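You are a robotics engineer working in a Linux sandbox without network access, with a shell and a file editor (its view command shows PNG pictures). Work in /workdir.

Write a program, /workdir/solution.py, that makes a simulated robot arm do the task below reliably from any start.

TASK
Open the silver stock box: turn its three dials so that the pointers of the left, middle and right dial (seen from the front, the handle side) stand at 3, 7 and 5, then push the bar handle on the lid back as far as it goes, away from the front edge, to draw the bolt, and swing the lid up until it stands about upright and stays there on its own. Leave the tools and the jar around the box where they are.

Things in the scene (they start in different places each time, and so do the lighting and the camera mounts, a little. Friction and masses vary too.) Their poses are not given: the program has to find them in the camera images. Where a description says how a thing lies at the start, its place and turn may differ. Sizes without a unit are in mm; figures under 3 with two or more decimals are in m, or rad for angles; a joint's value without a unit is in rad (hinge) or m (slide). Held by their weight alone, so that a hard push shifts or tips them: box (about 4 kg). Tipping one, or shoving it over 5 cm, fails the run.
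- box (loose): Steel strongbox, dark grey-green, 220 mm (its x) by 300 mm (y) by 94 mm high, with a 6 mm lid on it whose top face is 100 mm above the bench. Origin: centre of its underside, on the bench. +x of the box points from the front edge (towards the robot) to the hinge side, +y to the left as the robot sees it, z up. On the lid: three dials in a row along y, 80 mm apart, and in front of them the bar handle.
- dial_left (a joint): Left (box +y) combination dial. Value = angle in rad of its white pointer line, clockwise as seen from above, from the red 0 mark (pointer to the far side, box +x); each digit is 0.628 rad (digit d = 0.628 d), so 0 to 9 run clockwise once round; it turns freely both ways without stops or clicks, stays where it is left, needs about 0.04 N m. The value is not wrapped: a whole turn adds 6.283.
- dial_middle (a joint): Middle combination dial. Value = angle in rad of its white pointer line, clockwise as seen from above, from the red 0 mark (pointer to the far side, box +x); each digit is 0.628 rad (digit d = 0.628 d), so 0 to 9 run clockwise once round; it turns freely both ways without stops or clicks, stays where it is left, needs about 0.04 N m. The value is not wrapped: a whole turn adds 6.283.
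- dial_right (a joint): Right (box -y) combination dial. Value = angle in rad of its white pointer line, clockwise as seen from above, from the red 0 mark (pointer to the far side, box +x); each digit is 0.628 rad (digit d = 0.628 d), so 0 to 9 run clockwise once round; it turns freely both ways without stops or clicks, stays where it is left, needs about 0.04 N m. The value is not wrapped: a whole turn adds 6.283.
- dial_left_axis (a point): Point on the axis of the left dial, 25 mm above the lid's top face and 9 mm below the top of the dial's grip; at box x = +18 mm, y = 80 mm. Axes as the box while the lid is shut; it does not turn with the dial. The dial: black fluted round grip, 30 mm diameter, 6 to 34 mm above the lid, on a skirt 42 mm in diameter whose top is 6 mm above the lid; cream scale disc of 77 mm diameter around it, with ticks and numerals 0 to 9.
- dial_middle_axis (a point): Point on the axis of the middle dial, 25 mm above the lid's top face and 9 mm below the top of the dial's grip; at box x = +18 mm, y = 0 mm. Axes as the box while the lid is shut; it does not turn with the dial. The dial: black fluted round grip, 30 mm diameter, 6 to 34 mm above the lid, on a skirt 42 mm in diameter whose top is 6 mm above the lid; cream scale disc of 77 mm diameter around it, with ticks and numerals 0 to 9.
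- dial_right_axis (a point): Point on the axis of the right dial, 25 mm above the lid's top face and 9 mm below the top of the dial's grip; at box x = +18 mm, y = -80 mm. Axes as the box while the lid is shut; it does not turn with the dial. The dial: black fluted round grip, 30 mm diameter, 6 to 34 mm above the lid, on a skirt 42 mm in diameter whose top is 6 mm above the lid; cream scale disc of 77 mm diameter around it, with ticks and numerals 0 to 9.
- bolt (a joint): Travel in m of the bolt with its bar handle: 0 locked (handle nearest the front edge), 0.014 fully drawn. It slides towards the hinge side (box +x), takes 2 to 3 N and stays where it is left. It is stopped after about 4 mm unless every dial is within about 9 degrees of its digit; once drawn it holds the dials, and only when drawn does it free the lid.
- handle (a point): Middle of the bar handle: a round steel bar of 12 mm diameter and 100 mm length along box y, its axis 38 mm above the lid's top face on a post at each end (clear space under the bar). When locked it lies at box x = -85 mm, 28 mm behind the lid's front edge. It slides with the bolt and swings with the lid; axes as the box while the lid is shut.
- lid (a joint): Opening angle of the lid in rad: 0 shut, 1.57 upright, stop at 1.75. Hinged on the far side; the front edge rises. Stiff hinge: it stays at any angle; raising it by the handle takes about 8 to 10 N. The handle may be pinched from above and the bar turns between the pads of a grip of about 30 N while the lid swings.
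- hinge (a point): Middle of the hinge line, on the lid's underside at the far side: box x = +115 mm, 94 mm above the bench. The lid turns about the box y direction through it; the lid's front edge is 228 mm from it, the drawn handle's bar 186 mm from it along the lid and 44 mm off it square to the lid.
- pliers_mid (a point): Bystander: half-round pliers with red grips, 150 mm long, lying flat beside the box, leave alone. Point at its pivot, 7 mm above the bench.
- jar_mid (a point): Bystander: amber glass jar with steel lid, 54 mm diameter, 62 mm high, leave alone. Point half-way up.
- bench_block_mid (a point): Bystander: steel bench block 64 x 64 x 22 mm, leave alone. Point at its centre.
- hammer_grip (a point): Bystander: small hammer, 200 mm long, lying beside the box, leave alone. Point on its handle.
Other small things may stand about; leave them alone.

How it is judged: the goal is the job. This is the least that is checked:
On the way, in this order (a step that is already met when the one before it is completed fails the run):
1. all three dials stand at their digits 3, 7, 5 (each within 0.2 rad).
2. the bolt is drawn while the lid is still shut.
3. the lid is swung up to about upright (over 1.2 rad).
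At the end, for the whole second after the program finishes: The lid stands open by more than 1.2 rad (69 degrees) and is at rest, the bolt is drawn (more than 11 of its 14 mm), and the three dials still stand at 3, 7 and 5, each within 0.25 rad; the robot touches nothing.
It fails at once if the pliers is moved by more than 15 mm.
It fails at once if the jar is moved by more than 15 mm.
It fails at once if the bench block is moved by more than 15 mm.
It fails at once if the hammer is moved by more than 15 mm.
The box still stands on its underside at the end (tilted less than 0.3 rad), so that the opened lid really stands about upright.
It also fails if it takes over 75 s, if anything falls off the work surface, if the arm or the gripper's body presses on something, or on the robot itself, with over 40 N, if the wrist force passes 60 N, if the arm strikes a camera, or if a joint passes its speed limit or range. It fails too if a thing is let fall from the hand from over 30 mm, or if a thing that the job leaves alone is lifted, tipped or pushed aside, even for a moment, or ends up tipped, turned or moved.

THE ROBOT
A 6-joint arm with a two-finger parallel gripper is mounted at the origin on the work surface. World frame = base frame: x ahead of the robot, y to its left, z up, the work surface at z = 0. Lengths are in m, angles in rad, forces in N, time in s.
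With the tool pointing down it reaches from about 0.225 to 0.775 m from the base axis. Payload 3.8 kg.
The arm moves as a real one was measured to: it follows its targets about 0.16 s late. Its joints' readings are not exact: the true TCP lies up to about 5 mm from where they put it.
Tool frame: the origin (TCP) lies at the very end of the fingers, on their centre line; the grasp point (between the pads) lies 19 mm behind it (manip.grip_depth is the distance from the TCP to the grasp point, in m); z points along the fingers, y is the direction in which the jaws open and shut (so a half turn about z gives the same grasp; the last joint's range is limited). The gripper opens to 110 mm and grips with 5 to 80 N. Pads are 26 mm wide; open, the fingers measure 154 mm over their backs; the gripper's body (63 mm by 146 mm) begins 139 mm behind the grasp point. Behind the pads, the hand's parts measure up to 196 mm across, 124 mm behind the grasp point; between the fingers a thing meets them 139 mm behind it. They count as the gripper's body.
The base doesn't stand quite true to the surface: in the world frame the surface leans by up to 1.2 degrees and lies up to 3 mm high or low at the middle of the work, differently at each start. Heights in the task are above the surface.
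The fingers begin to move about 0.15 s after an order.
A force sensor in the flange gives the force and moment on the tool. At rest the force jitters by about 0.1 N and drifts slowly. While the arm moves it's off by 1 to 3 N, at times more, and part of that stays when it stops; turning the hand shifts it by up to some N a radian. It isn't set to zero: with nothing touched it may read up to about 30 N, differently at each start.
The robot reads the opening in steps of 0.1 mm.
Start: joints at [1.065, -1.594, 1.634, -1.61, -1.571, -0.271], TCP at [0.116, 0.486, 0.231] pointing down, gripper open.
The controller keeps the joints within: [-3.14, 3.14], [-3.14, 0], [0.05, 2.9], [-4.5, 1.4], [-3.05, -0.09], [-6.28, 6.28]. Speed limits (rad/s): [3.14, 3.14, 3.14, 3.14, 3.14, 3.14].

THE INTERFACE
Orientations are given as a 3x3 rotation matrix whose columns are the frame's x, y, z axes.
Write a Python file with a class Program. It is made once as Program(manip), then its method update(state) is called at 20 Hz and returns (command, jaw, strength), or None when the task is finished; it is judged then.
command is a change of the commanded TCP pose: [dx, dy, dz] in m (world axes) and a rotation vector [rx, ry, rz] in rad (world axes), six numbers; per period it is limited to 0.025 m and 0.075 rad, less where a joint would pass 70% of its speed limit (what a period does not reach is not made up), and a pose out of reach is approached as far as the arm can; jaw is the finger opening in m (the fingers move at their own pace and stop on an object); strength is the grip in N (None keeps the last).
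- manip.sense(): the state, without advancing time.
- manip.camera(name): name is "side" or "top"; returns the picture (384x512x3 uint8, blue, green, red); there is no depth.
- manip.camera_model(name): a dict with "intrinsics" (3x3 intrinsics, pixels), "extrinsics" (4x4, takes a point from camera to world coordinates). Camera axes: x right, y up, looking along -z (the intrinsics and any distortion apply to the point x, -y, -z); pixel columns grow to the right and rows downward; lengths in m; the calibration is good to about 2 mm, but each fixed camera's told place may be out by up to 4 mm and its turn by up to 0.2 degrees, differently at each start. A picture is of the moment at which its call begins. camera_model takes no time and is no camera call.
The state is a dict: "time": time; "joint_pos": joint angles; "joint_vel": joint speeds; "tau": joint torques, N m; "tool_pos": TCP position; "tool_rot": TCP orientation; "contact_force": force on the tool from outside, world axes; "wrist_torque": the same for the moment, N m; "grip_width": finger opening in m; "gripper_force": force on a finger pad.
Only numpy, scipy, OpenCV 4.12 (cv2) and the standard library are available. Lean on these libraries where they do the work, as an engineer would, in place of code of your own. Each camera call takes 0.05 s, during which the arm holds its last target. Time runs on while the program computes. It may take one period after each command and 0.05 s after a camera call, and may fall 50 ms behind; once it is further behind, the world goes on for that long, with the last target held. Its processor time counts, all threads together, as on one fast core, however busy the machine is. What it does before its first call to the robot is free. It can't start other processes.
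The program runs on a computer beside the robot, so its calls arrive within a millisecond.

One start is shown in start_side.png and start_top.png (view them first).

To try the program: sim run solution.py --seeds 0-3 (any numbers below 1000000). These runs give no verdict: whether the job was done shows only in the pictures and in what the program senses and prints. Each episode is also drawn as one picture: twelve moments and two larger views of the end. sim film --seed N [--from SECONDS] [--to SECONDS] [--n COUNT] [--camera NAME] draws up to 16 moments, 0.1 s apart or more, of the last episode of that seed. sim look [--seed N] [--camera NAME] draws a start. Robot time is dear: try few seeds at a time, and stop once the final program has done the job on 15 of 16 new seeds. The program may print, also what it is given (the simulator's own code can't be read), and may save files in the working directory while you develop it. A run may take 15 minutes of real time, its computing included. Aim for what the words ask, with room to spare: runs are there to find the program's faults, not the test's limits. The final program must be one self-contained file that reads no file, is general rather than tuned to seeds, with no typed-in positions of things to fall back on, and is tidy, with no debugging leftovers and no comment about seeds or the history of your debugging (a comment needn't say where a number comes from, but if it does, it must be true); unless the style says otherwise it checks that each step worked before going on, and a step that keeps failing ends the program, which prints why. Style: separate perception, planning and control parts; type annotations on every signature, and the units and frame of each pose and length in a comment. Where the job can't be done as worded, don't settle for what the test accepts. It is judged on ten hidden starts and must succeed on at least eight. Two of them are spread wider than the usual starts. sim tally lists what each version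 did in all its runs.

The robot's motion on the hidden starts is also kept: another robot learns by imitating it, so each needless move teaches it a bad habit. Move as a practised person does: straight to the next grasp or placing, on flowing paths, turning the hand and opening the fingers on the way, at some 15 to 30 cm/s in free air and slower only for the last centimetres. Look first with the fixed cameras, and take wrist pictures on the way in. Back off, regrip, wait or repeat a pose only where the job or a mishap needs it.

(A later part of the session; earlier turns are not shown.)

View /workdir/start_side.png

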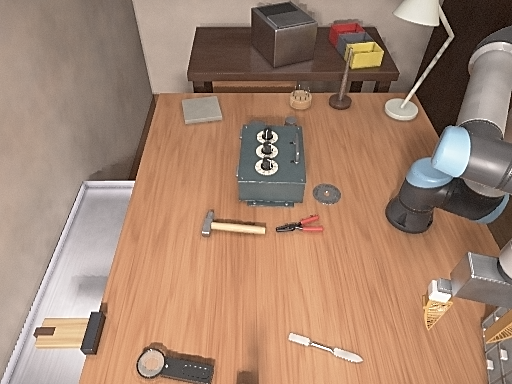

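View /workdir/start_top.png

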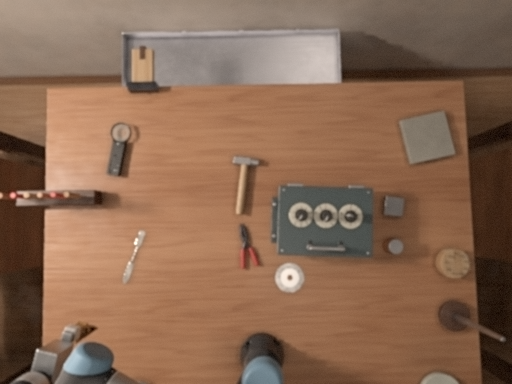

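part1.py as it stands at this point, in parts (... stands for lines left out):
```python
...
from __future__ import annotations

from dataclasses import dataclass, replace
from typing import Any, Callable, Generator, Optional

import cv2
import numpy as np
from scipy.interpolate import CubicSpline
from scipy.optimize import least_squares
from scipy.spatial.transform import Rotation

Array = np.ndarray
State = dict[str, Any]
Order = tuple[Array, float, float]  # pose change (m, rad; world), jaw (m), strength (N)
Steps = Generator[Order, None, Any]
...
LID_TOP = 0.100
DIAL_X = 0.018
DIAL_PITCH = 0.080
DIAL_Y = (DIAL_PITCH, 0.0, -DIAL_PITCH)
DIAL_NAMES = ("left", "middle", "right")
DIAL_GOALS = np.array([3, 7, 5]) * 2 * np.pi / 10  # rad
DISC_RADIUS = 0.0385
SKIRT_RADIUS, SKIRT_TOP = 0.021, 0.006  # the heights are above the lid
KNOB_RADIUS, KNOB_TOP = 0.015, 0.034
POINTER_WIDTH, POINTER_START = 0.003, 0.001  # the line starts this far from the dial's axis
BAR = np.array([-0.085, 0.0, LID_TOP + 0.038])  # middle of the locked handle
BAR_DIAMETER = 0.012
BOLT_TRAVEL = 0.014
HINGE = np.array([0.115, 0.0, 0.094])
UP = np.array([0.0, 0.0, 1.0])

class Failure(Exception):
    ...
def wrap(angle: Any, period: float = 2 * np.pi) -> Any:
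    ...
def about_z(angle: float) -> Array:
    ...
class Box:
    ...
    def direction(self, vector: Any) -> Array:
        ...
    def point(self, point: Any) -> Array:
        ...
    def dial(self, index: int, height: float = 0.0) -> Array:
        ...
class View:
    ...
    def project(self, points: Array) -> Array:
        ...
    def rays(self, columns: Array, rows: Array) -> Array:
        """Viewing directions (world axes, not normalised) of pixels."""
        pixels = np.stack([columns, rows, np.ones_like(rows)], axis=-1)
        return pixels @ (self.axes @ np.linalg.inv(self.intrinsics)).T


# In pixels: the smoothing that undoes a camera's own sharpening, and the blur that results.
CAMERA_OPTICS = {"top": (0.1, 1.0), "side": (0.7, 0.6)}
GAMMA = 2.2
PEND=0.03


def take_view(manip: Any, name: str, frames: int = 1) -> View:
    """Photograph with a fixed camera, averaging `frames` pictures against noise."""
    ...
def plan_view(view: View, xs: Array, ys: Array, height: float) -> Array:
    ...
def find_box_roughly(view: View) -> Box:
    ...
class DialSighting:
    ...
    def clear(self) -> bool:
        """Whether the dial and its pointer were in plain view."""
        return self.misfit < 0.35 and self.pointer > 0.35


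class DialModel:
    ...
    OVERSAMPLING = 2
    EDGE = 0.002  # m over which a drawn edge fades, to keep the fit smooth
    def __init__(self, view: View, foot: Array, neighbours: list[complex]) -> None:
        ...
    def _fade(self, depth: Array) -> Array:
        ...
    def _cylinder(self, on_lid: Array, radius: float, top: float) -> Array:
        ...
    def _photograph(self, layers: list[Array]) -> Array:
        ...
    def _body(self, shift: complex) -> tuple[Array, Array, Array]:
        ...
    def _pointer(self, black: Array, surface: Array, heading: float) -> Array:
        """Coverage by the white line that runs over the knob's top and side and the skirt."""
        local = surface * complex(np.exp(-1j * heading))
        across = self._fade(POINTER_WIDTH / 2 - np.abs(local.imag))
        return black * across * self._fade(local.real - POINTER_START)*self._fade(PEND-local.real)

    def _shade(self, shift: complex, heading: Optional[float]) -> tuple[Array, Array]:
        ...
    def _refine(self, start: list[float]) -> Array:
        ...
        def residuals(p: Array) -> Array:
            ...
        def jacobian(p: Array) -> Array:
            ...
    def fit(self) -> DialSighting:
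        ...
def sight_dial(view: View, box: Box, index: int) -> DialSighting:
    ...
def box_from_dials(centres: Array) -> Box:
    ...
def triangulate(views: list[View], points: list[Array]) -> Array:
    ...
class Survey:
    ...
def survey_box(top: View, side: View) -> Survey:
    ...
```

```bash
cd /workdir; python3 - <<'E'
s=open('part1.py').read()
s=s.replace("\nPEND=0.03","")
s=s.replace("        return black * across * self._fade(local.real - POINTER_START)*self._fade(PEND-local.real)","        along = self._fade(np.minimum(local.real - POINTER_START, POINTER_END - local.real))\n        return black * across * along")
s=s.replace("POINTER_WIDTH, POINTER_START = 0.003, 0.001  # the line starts this far from the dial's axis","POINTER_WIDTH = 0.004\nPOINTER_START, POINTER_END = 0.002, 0.019  # from the dial's axis")
s=s.replace('(0.1, 1.0), "side": (0.7, 0.6)','(0.1, 0.9), "side": (0.7, 0.5)').replace("self.misfit < 0.35 and self.pointer > 0.35","self.misfit < 0.45 and self.pointer > 0.45")
open('part1.py','w').write(s)
E
cat > part2.py <<'E'


# ---------------------------------------------------------------------------- planning
#
# A pose is [x, y, z, lean_x, lean_y, yaw]: the TCP (m, world), then the downward-pointing hand
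# turned by yaw about world z (rad, not wrapped) and leant by a rotation vector (rad, world).

PERIOD = 0.05  # s
FREE_SPEED, NEAR_SPEED = 0.28, 0.07  # m/s: in free air, and on the last centimetres
ACCELERATION = 0.9  # m/s^2
TURN_SPEED = 1.3  # rad/s


def hand_pose(position: Array, yaw: float, lean: Any = (0.0, 0.0)) -> Array:
    """Assemble a pose."""
    return np.array([*position, *lean[:2], yaw])


def hand_rotation(pose: Array) -> Rotation:
    """The tool frame's orientation (world) at a pose."""
    return (Rotation.from_rotvec([pose[3], pose[4], 0.0]) * Rotation.from_rotvec(pose[5] * UP)
            * Rotation.from_rotvec([np.pi, 0.0, 0.0]))


def ramp(speed: float, distance: float, rise_time: float) -> Array:
    """Shares (0 to 1) of `distance` covered after each period, with soft start and stop."""
    cruise = np.ones(max(1, int(np.ceil(abs(distance) / speed / PERIOD))))
    speeds = np.convolve(cruise, np.hanning(round(rise_time / PERIOD) + 2)[1:-1])
    return np.cumsum(speeds) / speeds.sum()


def flowing_path(corners: list[Array], rounding: float, slow_end: float = 0.02) -> Array:
    """One pose a period along straight lines through poses, with the corners cut.

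    Each corner is rounded from up to `rounding` (m) before to as far after it, and the last
    `slow_end` (m) are covered slowly.
    """
    t = np.linspace(0.0, 1.0, 40)[1:, None]
    dense = [corners[0][None]]
    for before, corner, after in zip(corners, corners[1:], corners[2:]):
        enter, leave = (corner + (other - corner)
                        * min(0.5, rounding / max(np.linalg.norm((other - corner)[:3]), 1e-6))
                        for other in (before, after))
        dense.append(dense[-1][-1] + t * (enter - dense[-1][-1]))
        dense.append((1 - t)**2 * enter + 2 * t * (1 - t) * corner + t**2 * leave)
    dense.append(dense[-1][-1] + t * (corners[-1] - dense[-1][-1]))
    poses = np.vstack(dense)

    changes = np.diff(poses, axis=0)
    lengths = np.linalg.norm(changes[:, :3], axis=1)
    to_go = np.cumsum(lengths[::-1])[::-1]
    braking = 2 * ACCELERATION * np.maximum(to_go - slow_end, 0.0)
    limits = np.minimum(FREE_SPEED**2, NEAR_SPEED**2 + braking)
    limits = np.minimum(limits, 2 * ACCELERATION * np.cumsum(lengths) + NEAR_SPEED**2)
    durations = np.maximum(lengths / np.sqrt(limits),
                           np.linalg.norm(changes[:, 3:], axis=1) / TURN_SPEED)
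    times = np.concatenate([[0.0], np.cumsum(durations + 1e-9)])
    ticks = np.arange(-2, np.ceil(times[-1] / PERIOD) + 3) * PERIOD
    path = np.column_stack([np.interp(ticks, times, column) for column in poses.T])
    return gaussian_filter1d(path, 0.9, axis=0, mode="nearest", radius=2)[1:]


# ---------------------------------------------------------------------------- control


class Arm:
    """Keeps the commanded pose and turns wanted poses into orders."""

    def __init__(self, state: State) -> None:
        self.state = state
        rotation = state["tool_rot"]
        self.pose = hand_pose(state["tool_pos"], np.arctan2(rotation[1, 0], rotation[0, 0]))
        self.jaw, self.strength = float(state["grip_width"]), 20.0
        self.force_zero = np.array(state["contact_force"])

    def step(self, pose: Array) -> Steps:
        """Command a pose for one period."""
        turn = hand_rotation(pose) * hand_rotation(self.pose).inv()
        change = np.concatenate([pose[:3] - self.pose[:3], turn.as_rotvec()])
        self.pose = pose.copy()
        yield change, self.jaw, self.strength

    def hold(self, seconds: float) -> Steps:
        for _ in range(round(seconds / PERIOD)):
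            yield from self.step(self.pose)

    def follow(self, path):
        for p in path:
            yield from self.step(p)
E
sed -i 's/from scipy.interpolate import CubicSpline/from scipy.ndimage import gaussian_filter1d/' part1.py
cat > exp.py <<'E'

import pickle,time
class Program:
    def __init__(s,m): s.m=m; s.g=None; s.log=[]; s.tag=''; s.pics=[]
    def update(s,st):
        if s.g is None: s.arm=Arm(st); s.g=s.run()
        s.arm.state=st
        s.log.append((s.tag,st,s.arm.pose.copy(),s.arm.jaw))
        o=next(s.g,None)
        if o is None: pickle.dump((s.log,s.pics),open('/workdir/exp.pkl','wb'))
        return o
    def run(s):
        a=s.arm
        sv=survey_box(take_view(s.m,'top',2),take_view(s.m,'side'));print(sv);b=sv.box
        yaw=-2.5
        g=hand_pose(b.dial(0,.017),yaw);up=g+[0,0,.07,0,0,0]
        a.jaw=.056;s.tag='appr'
        yield from a.follow(flowing_path([a.pose,up,g],.035))
        yield from a.hold(.6)
        s.pics.append(s.m.camera('side'))
        s.tag='close';a.jaw=0.0;a.strength=6
        yield from a.hold(1.2)
        R=hand_rotation(g).as_matrix()
        for ax in (1,0):
            s.tag=f'wig{ax}'
            for k in range(40):
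                p=g.copy();p[:3]+=R[:,ax]*.003*np.sin(k/39*2*np.pi);yield from a.step(p)
            yield from a.hold(.3)
        s.tag='turn'
        for u in ramp(1.2,1.5,.3): yield from a.step(g+[0,0,0,0,0,1.5*u])
        yield from a.hold(.5)
        s.pics.append(s.m.camera('side'))
        s.tag='open';a.jaw=.056
        yield from a.hold(.7)
        s.tag='freeturn'
        g=a.pose
        for u in ramp(1.2,1.5,.3): yield from a.step(g+[0,0,0,0,0,-1.5*u])
        yield from a.hold(.5)
        s.tag='away'
        yield from a.follow(flowing_path([a.pose,a.pose+[0,0,.07,0,0,0],a.pose+[-.2,-.25,.07,0,0,0]],.035))
        yield from a.hold(.3)
        print(survey_box(take_view(s.m,'top',2),take_view(s.m,'side')))
E
cat part1.py part2.py exp.py > e.py; sim run e.py --seeds 1; python3 - <<'E'
import pickle,numpy as np,cv2
np.set_printoptions(precision=1,suppress=True,linewidth=200,floatmode='fixed')
L,P=pickle.load(open('exp.pkl','rb'))
f0=[l for l in L if l[0]=='appr'][-1][1]['contact_force']
for i,(t,s,p,j) in enumerate(L):
    if i%2==0 or t=='close':print(t,f"{s['time']:.2f}",p[:3]*1e3,(s['tool_pos']-p[:3])*1e3,f"{p[5]:.2f} {np.arctan2(s['tool_rot'][1,0],s['tool_rot'][0,0]):.2f}",s['contact_force']-f0,(s['contact_force']-f0)@s['tool_rot'],f"{s['grip_width']*1e3:.1f} {s['gripper_force']:.1f}",s['wrist_torque']*10)
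cv2.imwrite('z.png',np.hstack([cv2.resize(p[60:260,150:350],None,fx=4,fy=4,interpolation=cv2.INTER_CUBIC) for p in P]))
E
```

View /workdir/z.png

```text
seed 1: ran (18.38 s, 0.53 s of it while the program computed)
  peaks (forces smoothed over 0.04 s; joint_speed as a share of its limit): {'wrist_N': 11.15, 'joint_speed': 0.38}
  printed:
    Survey(box=Box(origin=array([0.54467436, 0.05398959, 0.00145601]), yaw=-0.1040657876733623), dials=array([2.88930952, 3.03389064, 5.20849283]), box_in_side=Box(origin=array([ 5.45923012e-01,  4.96686071e-02, -1.38777878e-17]), yaw=-0.10387479622070092))
    Survey(box=Box(origin=array([0.5435096 , 0.05765739, 0.00145941]), yaw=-0.09438848710404608), dials=array([1.35025587, 3.07381222, 5.21859565]), box_in_side=Box(origin=array([0.54469371, 0.05335622, 0.        ]), yaw=-0.09457321254665961))
seed 1 drawn, picture: /workdir/pics/film_13_1.png
1 run
 0.00 [116.3 486.3 231.1] [0.0 0.0 0.0] -1.81 -1.81 [ 4.6  0.8 -0.1] [-1.8 -4.3  0.1] 110.5 0.0 [ 0.3 -0.5  1.3]
appr 0.46 [118.5 484.6 230.9] [-2.1  1.7  0.2] -1.81 -1.81 [ 4.1  0.9 -0.2] [-1.8 -3.8  0.2] 110.5 0.0 [ 0.5 -0.2  1.3]
appr 0.56 [131.5 474.4 229.7] [-13.2  10.3   1.2] -1.83 -1.81 [3.8 2.3 0.6] [-3.1 -3.2 -0.6] 101.4 0.0 [1.8 1.5 1.4]
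appr 0.66 [151.5 458.8 227.8] [-24.3  19.1   2.3] -1.86 -1.82 [ 3.7  2.3 -0.6] [-3.2 -3.0  0.6] 67.2 0.0 [1.8 1.5 1.3]
appr 0.76 [173.5 441.7 225.7] [-30.1  23.9   2.9] -1.89 -1.85 [ 3.7  2.2 -1.9] [-3.2 -3.0  1.9] 57.3 0.0 [1.1 0.4 1.4]
appr 0.86 [195.5 424.5 223.7] [-31.9  25.6   3.1] -1.93 -1.88 [ 2.8  1.3 -1.2] [-2.1 -2.3  1.2] 56.2 0.0 [ 0.4 -0.2  1.3]
appr 0.96 [217.5 407.3 221.6] [-32.4  26.1   3.2] -1.96 -1.91 [ 5.0  0.5 -1.2] [-2.1 -4.5  1.2] 56.0 0.0 [ 0.1 -0.6  1.5]
appr 1.06 [239.5 390.2 219.5] [-32.6  26.3   3.2] -1.99 -1.94 [2.3 0.0 0.6] [-0.9 -2.2 -0.6] 56.0 0.0 [ 0.2 -0.6  1.4]
appr 1.16 [261.6 373.0 217.5] [-32.6  26.4   3.2] -2.03 -1.98 [ 2.4 -0.3 -1.5] [-0.7 -2.3  1.5] 56.0 0.0 [ 0.1 -0.7  1.5]
appr 1.26 [283.6 355.8 215.4] [-32.7  26.4   3.2] -2.06 -2.01 [ 3.5  1.4 -0.4] [-2.7 -2.5  0.4] 56.0 0.0 [ 0.0 -0.8  1.5]
appr 1.36 [305.6 338.6 213.3] [-32.7  26.5   3.2] -2.09 -2.04 [3.6 0.6 0.7] [-2.2 -3.0 -0.7] 56.0 0.0 [-0.0 -0.7  1.4]
appr 1.46 [327.6 321.5 211.3] [-32.8  26.5   3.2] -2.13 -2.08 [ 3.4  1.8 -1.2] [-3.2 -2.1  1.2] 56.0 0.0 [-0.0 -0.7  1.4]
appr 1.56 [349.6 304.3 209.2] [-32.8  26.5   3.1] -2.16 -2.11 [2.3 0.5 0.1] [-1.7 -1.7 -0.1] 56.0 0.0 [-0.1 -0.8  1.5]
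appr 1.66 [371.6 287.1 207.1] [-32.8  26.5   3.2] -2.20 -2.14 [ 1.9  1.7 -1.2] [-2.4 -0.7  1.2] 56.0 0.0 [-0.1 -0.9  1.7]
appr 1.76 [393.7 269.9 205.1] [-32.8  26.5   3.2] -2.23 -2.18 [ 1.1 -0.2 -0.1] [-0.5 -1.1  0.1] 56.0 0.0 [-0.1 -0.8  1.7]
appr 1.86 [415.7 252.8 203.0] [-32.9  26.5   3.2] -2.26 -2.21 [1.6 0.8 2.8] [-1.6 -0.9 -2.8] 56.0 0.0 [-0.2 -0.8  1.6]
appr 1.96 [437.7 235.6 201.0] [-32.9  26.6   3.2] -2.30 -2.25 [ 1.8  0.2 -0.4] [-1.3 -1.2  0.4] 56.0 0.0 [-0.3 -0.7  1.6]
appr 2.06 [459.7 218.4 198.9] [-32.9  26.5   3.3] -2.33 -2.28 [ 0.4  0.0 -0.3] [-0.3 -0.2  0.3] 56.0 0.0 [-0.3 -0.8  1.8]
appr 2.16 [481.7 201.2 196.8] [-32.9  26.5   3.3] -2.36 -2.31 [ 2.1  0.8 -1.1] [-2.1 -1.0  1.1] 56.0 0.0 [-0.3 -0.8  1.7]
appr 2.26 [503.7 184.1 194.8] [-32.9  26.5   3.3] -2.40 -2.35 [ 2.7  1.0 -0.4] [-2.6 -1.2  0.4] 56.0 0.0 [-0.3 -0.9  1.8]
appr 2.36 [525.8 166.9 192.7] [-32.9  26.5   3.3] -2.43 -2.38 [0.7 0.0 0.5] [-0.5 -0.5 -0.5] 56.0 0.0 [-0.3 -0.8  1.9]
appr 2.46 [547.5 149.9 189.2] [-32.7  26.3   4.7] -2.46 -2.41 [ 0.3 -0.6 -0.3] [ 0.1 -0.6  0.3] 56.0 0.0 [-0.4 -0.9  1.9]
appr 2.56 [564.7 136.5 175.8] [-28.1  22.8  14.8] -2.49 -2.45 [ 1.0  0.7 -0.3] [-1.2 -0.2  0.3] 56.0 0.0 [-1.0 -1.5  1.7]
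appr 2.66 [570.5 132.0 155.4] [-15.3  12.7  25.6] -2.50 -2.48 [ 1.9 -1.3  2.5] [-0.7 -2.2 -2.5] 56.0 0.0 [-2.3 -3.3  2.0]
appr 2.76 [570.9 131.7 141.1] [-5.3  4.5 23.3] -2.50 -2.49 [ 0.7 -1.5  1.5] [ 0.3 -1.7 -1.5] 56.0 0.0 [-1.9 -2.7  1.9]
appr 2.86 [570.9 131.7 133.0] [-1.6  1.3 15.9] -2.50 -2.50 [ 1.2 -0.4 -1.3] [-0.7 -1.1  1.3] 56.0 0.0 [-1.0 -1.5  2.1]
appr 2.96 [570.9 131.7 126.0] [-0.5  0.3 12.2] -2.50 -2.50 [-0.6 -0.8 -0.1] [ 1.0 -0.3  0.1] 56.0 0.0 [-0.7 -1.0  2.0]
appr 3.06 [570.9 131.7 120.0] [-0.1  0.1 10.1] -2.50 -2.50 [ 0.2 -0.7 -0.2] [ 0.2 -0.7  0.2] 56.0 0.0 [-0.4 -0.9  2.0]
appr 3.16 [570.9 131.7 118.5] [-0.1  0.0  5.0] -2.50 -2.50 [ 0.9 -0.7 -0.6] [-0.3 -1.1  0.6] 56.0 0.0 [-0.5 -0.8  2.0]
appr 3.26 [570.9 131.7 118.5] [-0.1  0.0  1.6] -2.50 -2.50 [ 0.8 -0.2 -0.6] [-0.5 -0.6  0.6] 56.0 0.0 [-0.5 -0.9  2.0]
appr 3.36 [570.9 131.7 118.5] [-0.1 -0.0  0.4] -2.50 -2.50 [-0.3 -0.2 -0.1] [0.4 0.1 0.1] 56.0 0.0 [-0.5 -0.8  1.8]
appr 3.46 [570.9 131.7 118.5] [-0.0 -0.0  0.1] -2.50 -2.50 [-0.0 -0.4  0.4] [ 0.3 -0.3 -0.4] 56.0 0.0 [-0.4 -0.8  1.9]
appr 3.56 [570.9 131.7 118.5] [-0.0 -0.0  0.0] -2.50 -2.50 [ 0.2 -0.2  0.1] [-0.1 -0.3 -0.1] 56.0 0.0 [-0.4 -0.8  2.0]
appr 3.66 [570.9 131.7 118.5] [-0.0 -0.0  0.0] -2.50 -2.50 [ 0.1 -0.2 -0.0] [ 0.0 -0.2  0.0] 56.0 0.0 [-0.5 -0.9  1.8]
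appr 3.76 [570.9 131.7 118.5] [-0.0 -0.0 -0.0] -2.50 -2.50 [ 0.1 -0.2 -0.1] [-0.0 -0.2  0.1] 56.0 0.0 [-0.5 -0.8  1.9]
close 3.91 [570.9 131.7 118.5] [-0.0 -0.0  0.0] -2.50 -2.50 [ 0.2 -0.0  0.3] [-0.1 -0.1 -0.3] 56.0 0.0 [-0.5 -0.9  2.0]
close 3.96 [570.9 131.7 118.5] [-0.0 -0.0  0.0] -2.50 -2.50 [0.1 0.1 0.1] [-0.1  0.0 -0.1] 56.0 0.0 [-0.5 -0.8  1.9]
close 4.01 [570.9 131.7 118.5] [-0.0 -0.0  0.0] -2.50 -2.50 [0.1 0.2 0.0] [-0.2  0.1 -0.0] 56.0 0.0 [-0.5 -0.8  1.9]
close 4.06 [570.9 131.7 118.5] [-0.0 -0.0  0.0] -2.50 -2.50 [0.3 0.1 0.1] [-0.3 -0.1 -0.1] 46.9 0.0 [-0.5 -0.8  1.9]
close 4.11 [570.9 131.7 118.5] [ 0.4 -0.5  0.1] -2.50 -2.50 [ 7.5 -8.8 -2.2] [ -0.8 -11.5   2.2] 34.1 5.3 [-27.9 -22.4   2.2]
close 4.16 [570.9 131.7 118.5] [ 0.6 -1.1  0.2] -2.50 -2.50 [-2.2 -0.7  1.1] [ 2.2  0.7 -1.1] 28.0 6.1 [0.9 8.3 2.0]
close 4.21 [570.9 131.7 118.5] [ 0.1 -0.5  0.0] -2.50 -2.50 [ 0.7 -3.7  1.0] [ 1.7 -3.3 -1.0] 28.0 6.0 [-10.6  -1.4   2.2]
close 4.26 [570.9 131.7 118.5] [ 0.1 -0.5  0.1] -2.50 -2.50 [ 0.6 -3.7  0.5] [ 1.7 -3.3 -0.5] 28.0 6.0 [-10.6  -1.7   2.1]
close 4.31 [570.9 131.7 118.5] [ 0.1 -0.5  0.1] -2.50 -2.50 [ 0.6 -3.7  0.6] [ 1.7 -3.3 -0.6] 28.0 6.0 [-10.7  -1.7   2.2]
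close 4.36 [570.9 131.7 118.5] [ 0.1 -0.5  0.1] -2.50 -2.50 [ 0.6 -3.5  0.4] [ 1.6 -3.2 -0.4] 28.0 6.0 [-10.7  -1.7   2.1]
close 4.41 [570.9 131.7 118.5] [ 0.1 -0.5  0.1] -2.50 -2.50 [ 0.5 -3.7  0.7] [ 1.8 -3.3 -0.7] 28.0 6.0 [-10.6  -1.7   2.2]
close 4.46 [570.9 131.7 118.5] [ 0.1 -0.5  0.1] -2.50 -2.50 [ 0.5 -3.7  0.7] [ 1.8 -3.3 -0.7] 28.0 6.0 [-10.6  -1.7   2.2]
close 4.51 [570.9 131.7 118.5] [ 0.1 -0.5  0.1] -2.50 -2.50 [ 0.6 -3.6  0.4] [ 1.7 -3.3 -0.4] 28.0 6.0 [-10.7  -1.8   2.2]
close 4.56 [570.9 131.7 118.5] [ 0.1 -0.5  0.1] -2.50 -2.50 [ 0.6 -3.5  0.5] [ 1.6 -3.1 -0.4] 28.0 6.0 [-10.6  -1.7   2.2]
close 4.61 [570.9 131.7 118.5] [ 0.1 -0.5  0.1] -2.50 -2.50 [ 0.6 -3.5  0.3] [ 1.7 -3.2 -0.3] 28.0 6.0 [-10.6  -1.8   2.2]
close 4.66 [570.9 131.7 118.5] [ 0.1 -0.5  0.1] -2.50 -2.50 [ 0.6 -3.7  0.3] [ 1.7 -3.3 -0.3] 28.0 6.0 [-10.7  -1.7   2.2]
close 4.71 [570.9 131.7 118.5] [ 0.1 -0.5  0.1] -2.50 -2.50 [ 0.6 -3.8  0.5] [ 1.8 -3.4 -0.5] 28.0 6.0 [-10.7  -1.8   2.2]
close 4.76 [570.9 131.7 118.5] [ 0.1 -0.5  0.1] -2.50 -2.50 [ 0.8 -3.7  0.5] [ 1.6 -3.4 -0.5] 28.0 6.0 [-10.7  -1.7   2.3]
close 4.81 [570.9 131.7 118.5] [ 0.1 -0.5  0.1] -2.50 -2.50 [ 0.6 -3.6  0.5] [ 1.7 -3.2 -0.5] 28.0 6.0 [-10.8  -1.7   2.1]
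close 4.86 [570.9 131.7 118.5] [ 0.1 -0.5  0.1] -2.50 -2.50 [ 0.6 -3.5  0.5] [ 1.7 -3.2 -0.5] 28.0 6.0 [-10.7  -1.9   2.2]
close 4.91 [570.9 131.7 118.5] [ 0.1 -0.5  0.1] -2.50 -2.50 [ 0.5 -3.6  0.5] [ 1.7 -3.2 -0.5] 28.0 6.0 [-10.7  -1.7   2.3]
close 4.96 [570.9 131.7 118.5] [ 0.1 -0.5  0.1] -2.50 -2.50 [ 0.4 -3.6  0.5] [ 1.8 -3.2 -0.5] 28.0 6.0 [-10.7  -1.8   2.3]
close 5.01 [570.9 131.7 118.5] [ 0.1 -0.5  0.1] -2.50 -2.50 [ 0.5 -3.4  0.5] [ 1.7 -3.0 -0.5] 28.0 6.0 [-10.8  -1.7   2.2]
close 5.06 [570.9 131.7 118.5] [ 0.1 -0.5  0.1] -2.50 -2.50 [ 0.7 -3.6  0.7] [ 1.6 -3.3 -0.7] 28.0 6.0 [-10.7  -1.7   2.2]
wig1 5.11 [570.9 131.7 118.5] [ 0.1 -0.5  0.1] -2.50 -2.50 [ 0.7 -3.7  0.6] [ 1.7 -3.4 -0.6] 28.0 6.0 [-10.7  -1.9   2.1]
wig1 5.21 [570.3 132.4 118.5] [ 0.6 -1.1  0.1] -2.50 -2.50 [ 1.1 -4.0  0.4] [ 1.5 -3.9 -0.4] 28.0 6.0 [-11.9  -3.0   2.3]
wig1 5.31 [569.8 133.1 118.5] [ 1.0 -1.6  0.1] -2.50 -2.50 [ 2.9 -5.6 -0.6] [ 1.1 -6.2  0.6] 28.2 6.0 [-18.1  -9.7   2.4]
wig1 5.41 [569.4 133.7 118.5] [ 1.2 -1.9  0.2] -2.50 -2.50 [ 4.9 -8.0 -1.8] [ 0.8 -9.4  1.8] 28.4 6.0 [-24.5 -16.4   2.5]
wig1 5.51 [569.2 134.0 118.5] [ 1.0 -1.7  0.1] -2.50 -2.50 [ 4.2 -7.3 -1.1] [ 1.0 -8.4  1.1] 28.3 6.0 [-22.8 -13.7   2.5]
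wig1 5.61 [569.1 134.1 118.5] [ 0.7 -1.4  0.1] -2.50 -2.50 [ 3.9 -7.2 -1.1] [ 1.1 -8.1  1.1] 28.3 6.0 [-22.7 -13.5   2.6]
wig1 5.71 [569.2 133.9 118.5] [ 0.5 -1.0  0.1] -2.50 -2.50 [ 3.8 -7.3 -1.2] [ 1.3 -8.2  1.2] 28.3 6.0 [-22.8 -13.5   2.7]
wig1 5.81 [569.5 133.5 118.5] [ 0.2 -0.7  0.1] -2.50 -2.50 [ 3.5 -7.2 -1.0] [ 1.5 -7.8  1.0] 28.3 6.0 [-22.0 -12.4   2.5]
wig1 5.91 [569.9 133.0 118.5] [-0.1 -0.2  0.1] -2.50 -2.50 [ 2.2 -5.9 -0.5] [ 1.7 -6.0  0.5] 28.3 6.0 [-18.7  -8.5   2.5]
wig1 6.01 [570.5 132.3 118.5] [-0.5  0.3  0.1] -2.50 -2.50 [-0.0 -3.9  0.7] [ 2.4 -3.1 -0.7] 28.0 6.0 [-12.2  -1.6   2.4]
wig1 6.11 [571.0 131.5 118.5] [-0.9  0.8  0.0] -2.50 -2.50 [-2.6 -1.1  2.0] [ 2.7  0.7 -2.0] 28.0 6.0 [-3.2  7.3  2.3]
wig1 6.21 [571.6 130.7 118.5] [-1.2  1.3 -0.0] -2.50 -2.50 [-5.6  1.8  3.5] [ 3.4  4.8 -3.5] 28.2 6.0 [ 6.7 16.9  2.0]
wig1 6.31 [572.1 130.1 118.5] [-1.5  1.7 -0.1] -2.50 -2.50 [-8.4  4.7  4.9] [ 4.0  8.8 -4.9] 28.4 6.0 [16.4 26.5  2.1]
wig1 6.41 [572.4 129.6 118.5] [-1.3  1.7 -0.0] -2.50 -2.50 [-6.4  5.5  3.8] [ 1.8  8.2 -3.7] 28.4 6.0 [18.8 19.1  1.6]
wig1 6.51 [572.6 129.3 118.5] [-1.0  1.6 -0.0] -2.50 -2.50 [-5.4  6.2  3.4] [ 0.6  8.2 -3.4] 28.4 6.0 [21.7 18.4  1.6]
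wig1 6.61 [572.7 129.3 118.5] [-0.8  1.3 -0.0] -2.50 -2.50 [-5.0  6.8  2.9] [-0.0  8.4 -2.9] 28.4 6.0 [22.5 17.3  1.5]
wig1 6.71 [572.5 129.5 118.5] [-0.5  1.0 -0.1] -2.50 -2.50 [-5.1  6.9  3.3] [-0.0  8.6 -3.2] 28.4 6.0 [22.9 17.1  1.5]
wig1 6.81 [572.2 130.0 118.5] [-0.2  0.6 -0.0] -2.50 -2.50 [-4.5  6.6  2.8] [-0.4  8.0 -2.8] 28.4 6.0 [21.3 15.7  1.4]
wig1 6.91 [571.7 130.6 118.5] [ 0.1  0.1 -0.0] -2.50 -2.50 [-3.5  5.0  2.2] [-0.2  6.1 -2.2] 28.3 6.0 [16.4 11.7  1.7]
wig1 7.01 [571.2 131.3 118.5] [ 0.5 -0.4  0.0] -2.50 -2.50 [-1.3  2.4  1.6] [-0.4  2.7 -1.6] 28.0 6.0 [8.2 5.6 1.8]
wig1 7.11 [570.9 131.7 118.5] [ 0.5 -0.6  0.1] -2.50 -2.50 [ 1.0 -0.2  0.7] [-0.7 -0.7 -0.7] 28.0 6.0 [-1.2 -2.4  2.1]
wig1 7.21 [570.9 131.7 118.5] [ 0.4 -0.4  0.1] -2.50 -2.50 [ 2.5 -2.3 -0.5] [-0.6 -3.4  0.5] 28.0 6.0 [-6.4 -8.1  2.1]
wig1 7.31 [570.9 131.7 118.5] [ 0.4 -0.4  0.1] -2.50 -2.50 [ 3.0 -2.5 -0.4] [-0.9 -3.8  0.4] 28.0 6.0 [-7.8 -9.6  2.2]
wig0 7.41 [570.9 131.7 118.5] [ 0.4 -0.4  0.1] -2.50 -2.50 [ 3.1 -2.9 -0.5] [-0.8 -4.2  0.5] 28.2 6.0 [ -8.1 -10.1   2.3]
wig0 7.51 [570.1 131.1 118.5] [1.1 0.1 0.1] -2.50 -2.50 [ 3.5 -2.6 -0.4] [-1.3 -4.2  0.4] 28.2 6.0 [ -7.3 -12.0   2.2]
wig0 7.61 [569.4 130.6 118.5] [1.5 0.4 0.2] -2.50 -2.50 [ 6.1 -1.0 -1.7] [-4.2 -4.5  1.7] 28.2 6.0 [ -2.9 -20.2   2.3]
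wig0 7.71 [568.9 130.2 118.5] [1.7 0.6 0.3] -2.50 -2.50 [ 8.4  0.8 -2.4] [-7.2 -4.4  2.5] 28.0 6.0 [  3.3 -26.2   2.3]
wig0 7.81 [568.6 130.0 118.5] [1.4 0.7 0.3] -2.50 -2.50 [ 7.9  2.2 -1.8] [-7.6 -3.0  1.8] 28.0 6.0 [  7.7 -24.7   2.3]
wig0 7.91 [568.5 129.9 118.5] [1.1 0.6 0.3] -2.50 -2.50 [ 7.7  2.6 -1.9] [-7.7 -2.5  1.9] 28.0 6.0 [ 10.1 -23.9   2.3]
wig0 8.01 [568.6 130.0 118.5] [0.7 0.4 0.3] -2.50 -2.50 [ 7.7  2.8 -1.8] [-7.8 -2.3  1.8] 28.0 6.0 [ 10.9 -23.7   2.3]
wig0 8.11 [569.0 130.3 118.5] [0.3 0.1 0.3] -2.50 -2.50 [ 7.4  2.5 -1.6] [-7.4 -2.4  1.6] 28.0 6.0 [ 10.2 -22.5   2.3]
wig0 8.21 [569.6 130.7 118.5] [-0.1 -0.2  0.2] -2.50 -2.50 [ 5.7  2.1 -1.1] [-5.8 -1.7  1.2] 28.0 6.0 [  7.7 -17.1   2.1]
wig0 8.31 [570.3 131.3 118.5] [-0.6 -0.5  0.2] -2.50 -2.50 [2.9 0.5 0.2] [-2.6 -1.4 -0.2] 28.0 6.0 [ 2.8 -9.0  2.2]
wig0 8.41 [571.1 131.8 118.5] [-1.0 -0.9  0.1] -2.50 -2.50 [-0.2 -1.5  1.3] [ 1.1 -1.1 -1.3] 28.0 6.0 [-3.6  1.8  2.3]
wig0 8.51 [571.8 132.4 118.5] [-1.4 -1.2 -0.0] -2.50 -2.50 [-4.0 -3.8  2.8] [ 5.5 -0.7 -2.8] 28.0 6.0 [-11.2  13.8   2.2]
wig0 8.61 [572.5 132.9 118.5] [-1.6 -1.4 -0.1] -2.50 -2.50 [-7.8 -5.7  4.3] [ 9.7  0.2 -4.2] 28.0 6.0 [-18.5  26.0   2.2]
wig0 8.71 [573.0 133.2 118.5] [-1.6 -1.4 -0.1] -2.50 -2.50 [-7.1 -6.5  3.9] [ 9.6 -0.9 -3.9] 28.0 6.0 [-19.7  23.4   2.2]
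wig0 8.81 [573.2 133.4 118.5] [-1.2 -1.2 -0.1] -2.50 -2.50 [-7.1 -6.4  3.9] [ 9.6 -0.9 -3.9] 28.0 6.0 [-21.3  24.0   1.9]
wig0 8.91 [573.3 133.5 118.5] [-0.9 -1.0 -0.1] -2.50 -2.50 [-7.4 -6.8  3.7] [10.0 -1.0 -3.7] 28.0 6.0 [-21.4  23.1   2.1]
wig0 9.01 [573.1 133.3 118.5] [-0.5 -0.8 -0.1] -2.50 -2.50 [-7.3 -6.7  3.8] [ 9.9 -1.0 -3.7] 28.0 6.0 [-21.6  23.3   2.0]
wig0 9.11 [572.6 133.0 118.5] [-0.1 -0.5 -0.1] -2.50 -2.50 [-6.4 -6.7  3.5] [ 9.1 -1.5 -3.4] 28.0 6.0 [-20.6  20.8   2.1]
wig0 9.21 [572.0 132.5 118.5] [ 0.3 -0.2 -0.1] -2.50 -2.50 [-4.6 -5.6  3.1] [ 7.1 -1.7 -3.1] 28.0 6.0 [-17.5  14.7   2.1]
wig0 9.31 [571.3 132.0 118.5] [0.8 0.2 0.0] -2.50 -2.50 [-1.9 -3.5  1.5] [ 3.6 -1.7 -1.5] 28.0 6.0 [-11.9   5.8   2.1]
wig0 9.41 [570.9 131.7 118.5] [0.8 0.2 0.1] -2.50 -2.50 [ 1.4 -1.5  0.2] [-0.2 -2.0 -0.2] 28.0 6.0 [-5.0 -5.3  2.0]
wig0 9.51 [570.9 131.7 118.5] [0.6 0.1 0.2] -2.50 -2.50 [ 3.6 -0.6 -0.9] [-2.5 -2.7  0.9] 28.0 6.0 [ -1.0 -12.4   2.1]
wig0 9.61 [570.9 131.7 118.5] [0.5 0.0 0.2] -2.50 -2.50 [ 4.4 -0.0 -1.0] [-3.5 -2.6  1.0] 28.0 6.0 [  0.3 -14.8   2.2]
turn 9.71 [570.9 131.7 118.5] [0.5 0.0 0.2] -2.50 -2.50 [ 4.7  0.1 -1.0] [-3.8 -2.7  1.0] 28.0 6.0 [  0.6 -15.4   2.2]
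turn 9.81 [570.9 131.7 118.5] [ 0.5 -0.0  0.2] -2.45 -2.50 [ 4.4 -0.3 -0.6] [-3.3 -2.9  0.6] 28.0 6.0 [  0.5 -14.8   1.8]
turn 9.91 [570.9 131.7 118.5] [ 0.5 -0.0  0.2] -2.35 -2.46 [ 4.0  0.1 -1.2] [-3.2 -2.4  1.2] 28.0 6.0 [  1.3 -14.1   1.3]
turn 10.01 [570.9 131.7 118.5] [0.4 0.1 0.2] -2.23 -2.39 [ 5.1  0.7 -0.6] [-4.1 -3.0  0.6] 28.0 6.0 [  2.8 -12.7   1.5]
turn 10.11 [570.9 131.7 118.5] [0.4 0.1 0.2] -2.11 -2.28 [4.9 1.1 0.1] [-4.0 -3.0 -0.1] 28.0 6.0 [  4.5 -10.7   1.4]
turn 10.21 [570.9 131.7 118.5] [0.3 0.2 0.1] -1.99 -2.17 [5.2 1.0 0.2] [-3.7 -3.7 -0.2] 28.0 6.0 [ 6.2 -8.3  1.3]
turn 10.31 [570.9 131.7 118.5] [0.2 0.3 0.1] -1.87 -2.05 [6.1 1.8 0.3] [-4.4 -4.5 -0.2] 28.0 6.0 [ 7.7 -5.3  1.1]
turn 10.41 [570.9 131.7 118.5] [0.1 0.3 0.1] -1.75 -1.93 [4.8 2.6 0.4] [-4.1 -3.6 -0.4] 28.0 6.0 [ 8.6 -2.1  1.0]
turn 10.51 [570.9 131.7 118.5] [-0.0  0.4  0.1] -1.63 -1.81 [5.2 3.0 0.6] [-4.1 -4.4 -0.5] 28.0 6.0 [9.3 1.5 0.9]
turn 10.61 [570.9 131.7 118.5] [-0.1  0.4  0.0] -1.51 -1.69 [5.1 3.9 0.8] [-4.5 -4.6 -0.8] 28.0 6.0 [9.6 5.1 0.9]
turn 10.71 [570.9 131.7 118.5] [-0.2  0.4  0.0] -1.39 -1.57 [3.5 4.3 2.8] [-4.3 -3.5 -2.8] 28.0 6.0 [9.4 8.7 0.5]
turn 10.81 [570.9 131.7 118.5] [-0.3  0.4 -0.0] -1.27 -1.45 [2.4 6.1 2.0] [-5.7 -3.1 -2.0] 28.2 6.0 [ 9.2 12.3  0.5]
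turn 10.91 [570.9 131.7 118.5] [-0.4  0.4 -0.0] -1.15 -1.33 [2.2 6.4 3.3] [-5.7 -3.7 -3.3] 28.2 6.0 [ 8.2 16.1  0.2]
turn 11.01 [570.9 131.7 118.5] [-0.5  0.4 -0.0] -1.05 -1.21 [1.3 6.0 3.3] [-5.1 -3.3 -3.3] 28.2 6.0 [ 6.9 19.5  0.2]
turn 11.11 [570.9 131.7 118.5] [-0.6  0.3 -0.1] -1.00 -1.11 [0.6 6.6 3.8] [-5.6 -3.5 -3.8] 28.2 6.0 [ 5.8 22.2  0.0]
turn 11.21 [570.9 131.7 118.5] [-0.7  0.3 -0.1] -1.00 -1.04 [0.4 6.5 4.2] [-5.4 -3.6 -4.2] 28.2 6.0 [ 4.8 23.6  0.0]
turn 11.31 [570.9 131.7 118.5] [-0.7  0.3 -0.1] -1.00 -1.01 [0.4 7.0 3.9] [-5.7 -4.0 -3.9] 28.2 6.0 [ 4.6 24.2 -0.1]
turn 11.41 [570.9 131.7 118.5] [-0.7  0.3 -0.1] -1.00 -1.00 [0.8 6.9 3.7] [-5.4 -4.4 -3.7] 28.2 6.0 [ 4.5 24.3 -0.2]
turn 11.51 [570.9 131.7 118.5] [-0.7  0.3 -0.1] -1.00 -1.00 [0.9 6.7 4.0] [-5.1 -4.3 -4.0] 28.2 6.0 [ 4.4 24.4 -0.0]
turn 11.61 [570.9 131.7 118.5] [-0.7  0.3 -0.1] -1.00 -1.00 [0.6 6.9 4.0] [-5.5 -4.2 -4.0] 28.2 6.0 [ 4.4 24.3 -0.1]
open 11.76 [570.9 131.7 118.5] [-0.7  0.3 -0.1] -1.00 -1.00 [0.8 6.9 4.0] [-5.3 -4.4 -4.0] 28.2 6.0 [ 4.5 24.4 -0.1]
open 11.86 [570.9 131.7 118.5] [-0.7  0.3 -0.1] -1.00 -1.00 [0.7 6.8 4.0] [-5.3 -4.3 -4.0] 28.2 6.0 [ 4.4 24.5 -0.1]
open 11.96 [570.9 131.7 118.5] [-0.0  0.0  0.0] -1.00 -1.00 [ 8.0  5.5 -0.1] [-0.3 -9.7  0.1] 49.2 0.0 [ 0.4 -0.3  0.6]
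open 12.06 [570.9 131.7 118.5] [-0.0  0.0  0.0] -1.00 -1.00 [ 7.9  5.6 -0.1] [-0.5 -9.7  0.1] 55.2 0.0 [ 0.5 -0.2  0.5]
open 12.16 [570.9 131.7 118.5] [-0.0  0.0  0.0] -1.00 -1.00 [ 8.0  5.6 -0.1] [-0.4 -9.7  0.1] 55.8 0.0 [ 0.5 -0.1  0.5]
open 12.26 [570.9 131.7 118.5] [-0.0  0.0 -0.0] -1.00 -1.00 [ 7.9  5.6 -0.1] [-0.5 -9.7  0.1] 56.0 0.0 [ 0.4 -0.0  0.5]
open 12.36 [570.9 131.7 118.5] [-0.0  0.0  0.0] -1.00 -1.00 [ 8.0  5.7 -0.2] [-0.5 -9.8  0.2] 56.0 0.0 [ 0.4 -0.2  0.5]
freeturn 12.46 [570.9 131.7 118.5] [-0.0  0.0  0.0] -1.00 -1.00 [ 7.8  5.4 -0.2] [-0.3 -9.5  0.2] 56.0 0.0 [ 0.3 -0.2  0.5]
freeturn 12.56 [570.9 131.7 118.5] [-0.0  0.0  0.0] -1.05 -1.00 [8.0 5.5 0.1] [-0.3 -9.7 -0.1] 56.0 0.0 [ 0.4 -0.2  0.6]
freeturn 12.66 [570.9 131.7 118.5] [-0.0  0.0  0.0] -1.15 -1.04 [7.2 5.6 0.6] [-1.1 -9.1 -0.6] 56.0 0.0 [ 0.4 -0.2  0.5]
freeturn 12.76 [570.9 131.7 118.5] [-0.0  0.0  0.0] -1.27 -1.11 [6.3 4.7 1.0] [-1.4 -7.7 -1.0] 56.0 0.0 [ 0.4 -0.2  0.5]
freeturn 12.86 [570.9 131.7 118.5] [-0.0  0.0  0.0] -1.39 -1.22 [ 7.1  4.5 -0.5] [-1.8 -8.2  0.5] 56.0 0.0 [ 0.5 -0.3  0.8]
freeturn 12.96 [570.9 131.7 118.5] [-0.0  0.0  0.0] -1.51 -1.33 [7.5 4.1 0.7] [-2.2 -8.3 -0.7] 56.0 0.0 [ 0.3 -0.4  0.9]
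freeturn 13.06 [570.9 131.7 118.5] [-0.0  0.0 -0.0] -1.63 -1.45 [ 6.2  3.3 -0.3] [-2.6 -6.6  0.3] 56.0 0.0 [ 0.4 -0.5  1.0]
freeturn 13.16 [570.9 131.7 118.5] [-0.0 -0.0 -0.0] -1.75 -1.57 [5.1 2.3 0.1] [-2.3 -5.1 -0.1] 56.0 0.0 [ 0.2 -0.5  0.8]
freeturn 13.26 [570.9 131.7 118.5] [-0.0 -0.0 -0.0] -1.87 -1.69 [ 6.2  2.4 -0.6] [-3.1 -5.9  0.6] 56.0 0.0 [ 0.1 -0.5  1.3]
freeturn 13.36 [570.9 131.7 118.5] [-0.0 -0.0 -0.0] -1.99 -1.81 [ 5.2  1.0 -0.1] [-2.2 -4.8  0.1] 56.0 0.0 [ 0.0 -0.7  1.3]
freeturn 13.46 [570.9 131.7 118.5] [-0.0 -0.0 -0.0] -2.11 -1.93 [4.1 0.1 0.2] [-1.5 -3.8 -0.2] 56.0 0.0 [-0.0 -0.8  1.4]
freeturn 13.56 [570.9 131.7 118.5] [-0.0 -0.0 -0.0] -2.23 -2.05 [ 3.3 -0.3  0.4] [-1.2 -3.1 -0.4] 56.0 0.0 [-0.0 -0.9  1.5]
freeturn 13.66 [570.9 131.7 118.5] [-0.0 -0.0 -0.0] -2.35 -2.17 [ 3.5 -0.2  0.2] [-1.8 -3.0 -0.2] 56.0 0.0 [-0.2 -0.8  1.7]
freeturn 13.76 [570.9 131.7 118.5] [-0.0 -0.0 -0.0] -2.45 -2.29 [ 2.5 -0.2 -0.1] [-1.4 -2.0  0.1] 56.0 0.0 [-0.3 -1.0  1.7]
freeturn 13.86 [570.9 131.7 118.5] [-0.0 -0.0 -0.0] -2.50 -2.39 [ 1.1 -0.0 -1.1] [-0.8 -0.8  1.1] 56.0 0.0 [-0.2 -0.9  1.7]
freeturn 13.96 [570.9 131.7 118.5] [-0.0 -0.0 -0.0] -2.50 -2.46 [0.2 0.2 0.2] [-0.3  0.0 -0.2] 56.0 0.0 [-0.4 -0.8  1.8]
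freeturn 14.06 [570.9 131.7 118.5] [-0.0 -0.0  0.0] -2.50 -2.49 [ 0.6 -0.2  0.0] [-0.3 -0.5 -0.0] 56.0 0.0 [-0.5 -0.8  1.9]
freeturn 14.16 [570.9 131.7 118.5] [-0.0 -0.0 -0.0] -2.50 -2.50 [ 0.4 -0.1  0.3] [-0.3 -0.3 -0.3] 56.0 0.0 [-0.4 -0.9  2.0]
freeturn 14.26 [570.9 131.7 118.5] [-0.0 -0.0 -0.0] -2.50 -2.50 [ 0.4 -0.4  0.1] [-0.1 -0.6 -0.1] 56.0 0.0 [-0.5 -0.9  1.9]
freeturn 14.36 [570.9 131.7 118.5] [-0.0 -0.0  0.0] -2.50 -2.50 [ 0.2 -0.2  0.1] [-0.0 -0.2 -0.1] 56.0 0.0 [-0.4 -0.8  1.9]
away 14.46 [570.9 131.7 118.6] [-0.0 -0.0 -0.2] -2.50 -2.50 [ 0.2 -0.1 -0.3] [-0.1 -0.2  0.3] 56.0 0.0 [-0.5 -0.8  1.9]
away 14.56 [570.9 131.7 124.3] [-0.1 -0.0 -5.6] -2.50 -2.50 [ 0.3  0.3 -0.7] [-0.4  0.0  0.7] 56.0 0.0 [-0.4 -1.0  1.9]
away 14.66 [570.9 131.7 140.8] [ -0.2   0.0 -18.1] -2.50 -2.50 [ 0.5 -0.4 -1.7] [-0.2 -0.6  1.7] 56.0 0.0 [-0.4 -0.9  2.0]
away 14.76 [569.1 129.4 164.8] [  1.6   2.2 -30.2] -2.50 -2.50 [ 0.9  0.3 -2.0] [-0.9 -0.3  2.0] 56.0 0.0 [ 0.0 -1.2  2.0]
away 14.86 [558.8 116.6 183.8] [ 10.6  13.0 -29.8] -2.50 -2.50 [1.2 0.7 0.7] [-1.4 -0.2 -0.7] 56.0 0.0 [ 1.5 -2.6  2.0]
away 14.96 [542.1  95.7 188.3] [ 20.6  25.0 -15.1] -2.50 -2.50 [ 0.9 -0.1  0.8] [-0.7 -0.6 -0.8] 56.0 0.0 [ 1.8 -2.7  2.0]
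away 15.06 [524.7  73.9 188.5] [25.0 30.2 -4.7] -2.50 -2.50 [1.3 1.2 1.4] [-1.8  0.1 -1.4] 56.0 0.0 [ 0.5 -1.7  1.9]
away 15.16 [507.2  52.0 188.5] [26.3 31.7 -1.1] -2.50 -2.50 [ 0.4 -0.0 -0.2] [-0.3 -0.2  0.2] 56.0 0.0 [-0.2 -1.1  1.9]
away 15.26 [489.7  30.2 188.5] [26.6 32.1 -0.0] -2.50 -2.50 [ 0.4  0.8 -0.6] [-0.8  0.4  0.6] 56.0 0.0 [-0.4 -0.9  1.9]
away 15.36 [472.2   8.3 188.5] [26.7 32.2  0.3] -2.50 -2.50 [ 1.3 -1.1  0.0] [-0.4 -1.6 -0.0] 56.0 0.0 [-0.5 -0.9  2.0]
away 15.46 [454.7 -13.6 188.5] [26.7 32.2  0.4] -2.50 -2.50 [-0.1 -0.5 -0.1] [ 0.3 -0.3  0.1] 56.0 0.0 [-0.4 -0.8  2.0]
away 15.56 [437.2 -35.4 188.5] [26.7 32.1  0.4] -2.50 -2.50 [ 0.4 -0.8  0.0] [ 0.2 -0.9 -0.0] 56.0 0.0 [-0.5 -0.9  1.9]
away 15.66 [419.7 -57.3 188.5] [26.7 32.1  0.4] -2.50 -2.50 [-0.4  0.9 -0.7] [-0.2  1.0  0.7] 56.0 0.0 [-0.5 -0.9  2.0]
away 15.76 [402.9 -78.4 188.5] [26.1 31.3  0.3] -2.50 -2.50 [ 0.6  1.1 -1.8] [-1.2  0.5  1.8] 56.0 0.0 [-0.6 -0.8  1.9]
away 15.86 [389.7 -94.8 188.5] [22.4 26.7  0.3] -2.50 -2.50 [-1.1 -1.0 -0.1] [ 1.4 -0.1  0.1] 56.0 0.0 [-1.4 -0.1  1.9]
away 15.96 [ 381.8 -104.6  188.5] [15.7 18.7  0.2] -2.50 -2.50 [-0.4 -1.2  0.5] [ 1.0 -0.8 -0.5] 56.0 0.0 [-2.0  0.3  1.8]
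away 16.06 [ 376.9 -110.8  188.5] [10.3 12.2  0.1] -2.50 -2.50 [-0.4 -2.2 -1.2] [ 1.6 -1.5  1.2] 56.0 0.0 [-1.7  0.2  2.1]
away 16.16 [ 372.8 -116.0  188.5] [7.6 9.1 0.1] -2.50 -2.50 [-0.2  0.4  0.0] [-0.1  0.4 -0.0] 56.0 0.0 [-1.0 -0.5  1.9]
away 16.26 [ 370.9 -118.2  188.5] [4.5 5.4 0.0] -2.50 -2.50 [ 0.1 -0.0 -0.2] [-0.0 -0.1  0.2] 56.0 0.0 [-1.1 -0.2  1.9]
away 16.36 [ 370.9 -118.3  188.5] [1.6 1.9 0.0] -2.50 -2.50 [-0.1 -0.6 -0.3] [ 0.4 -0.5  0.3] 56.0 0.0 [-1.1 -0.4  2.0]
away 16.46 [ 370.9 -118.3  188.5] [0.5 0.5 0.0] -2.50 -2.50 [ 0.3 -0.5 -0.3] [ 0.1 -0.5  0.3] 56.0 0.0 [-0.8 -0.7  2.0]
away 16.56 [ 370.9 -118.3  188.5] [0.1 0.2 0.0] -2.50 -2.50 [ 0.3 -0.2 -0.5] [-0.1 -0.4  0.5] 56.0 0.0 [-0.6 -0.8  1.9]
```

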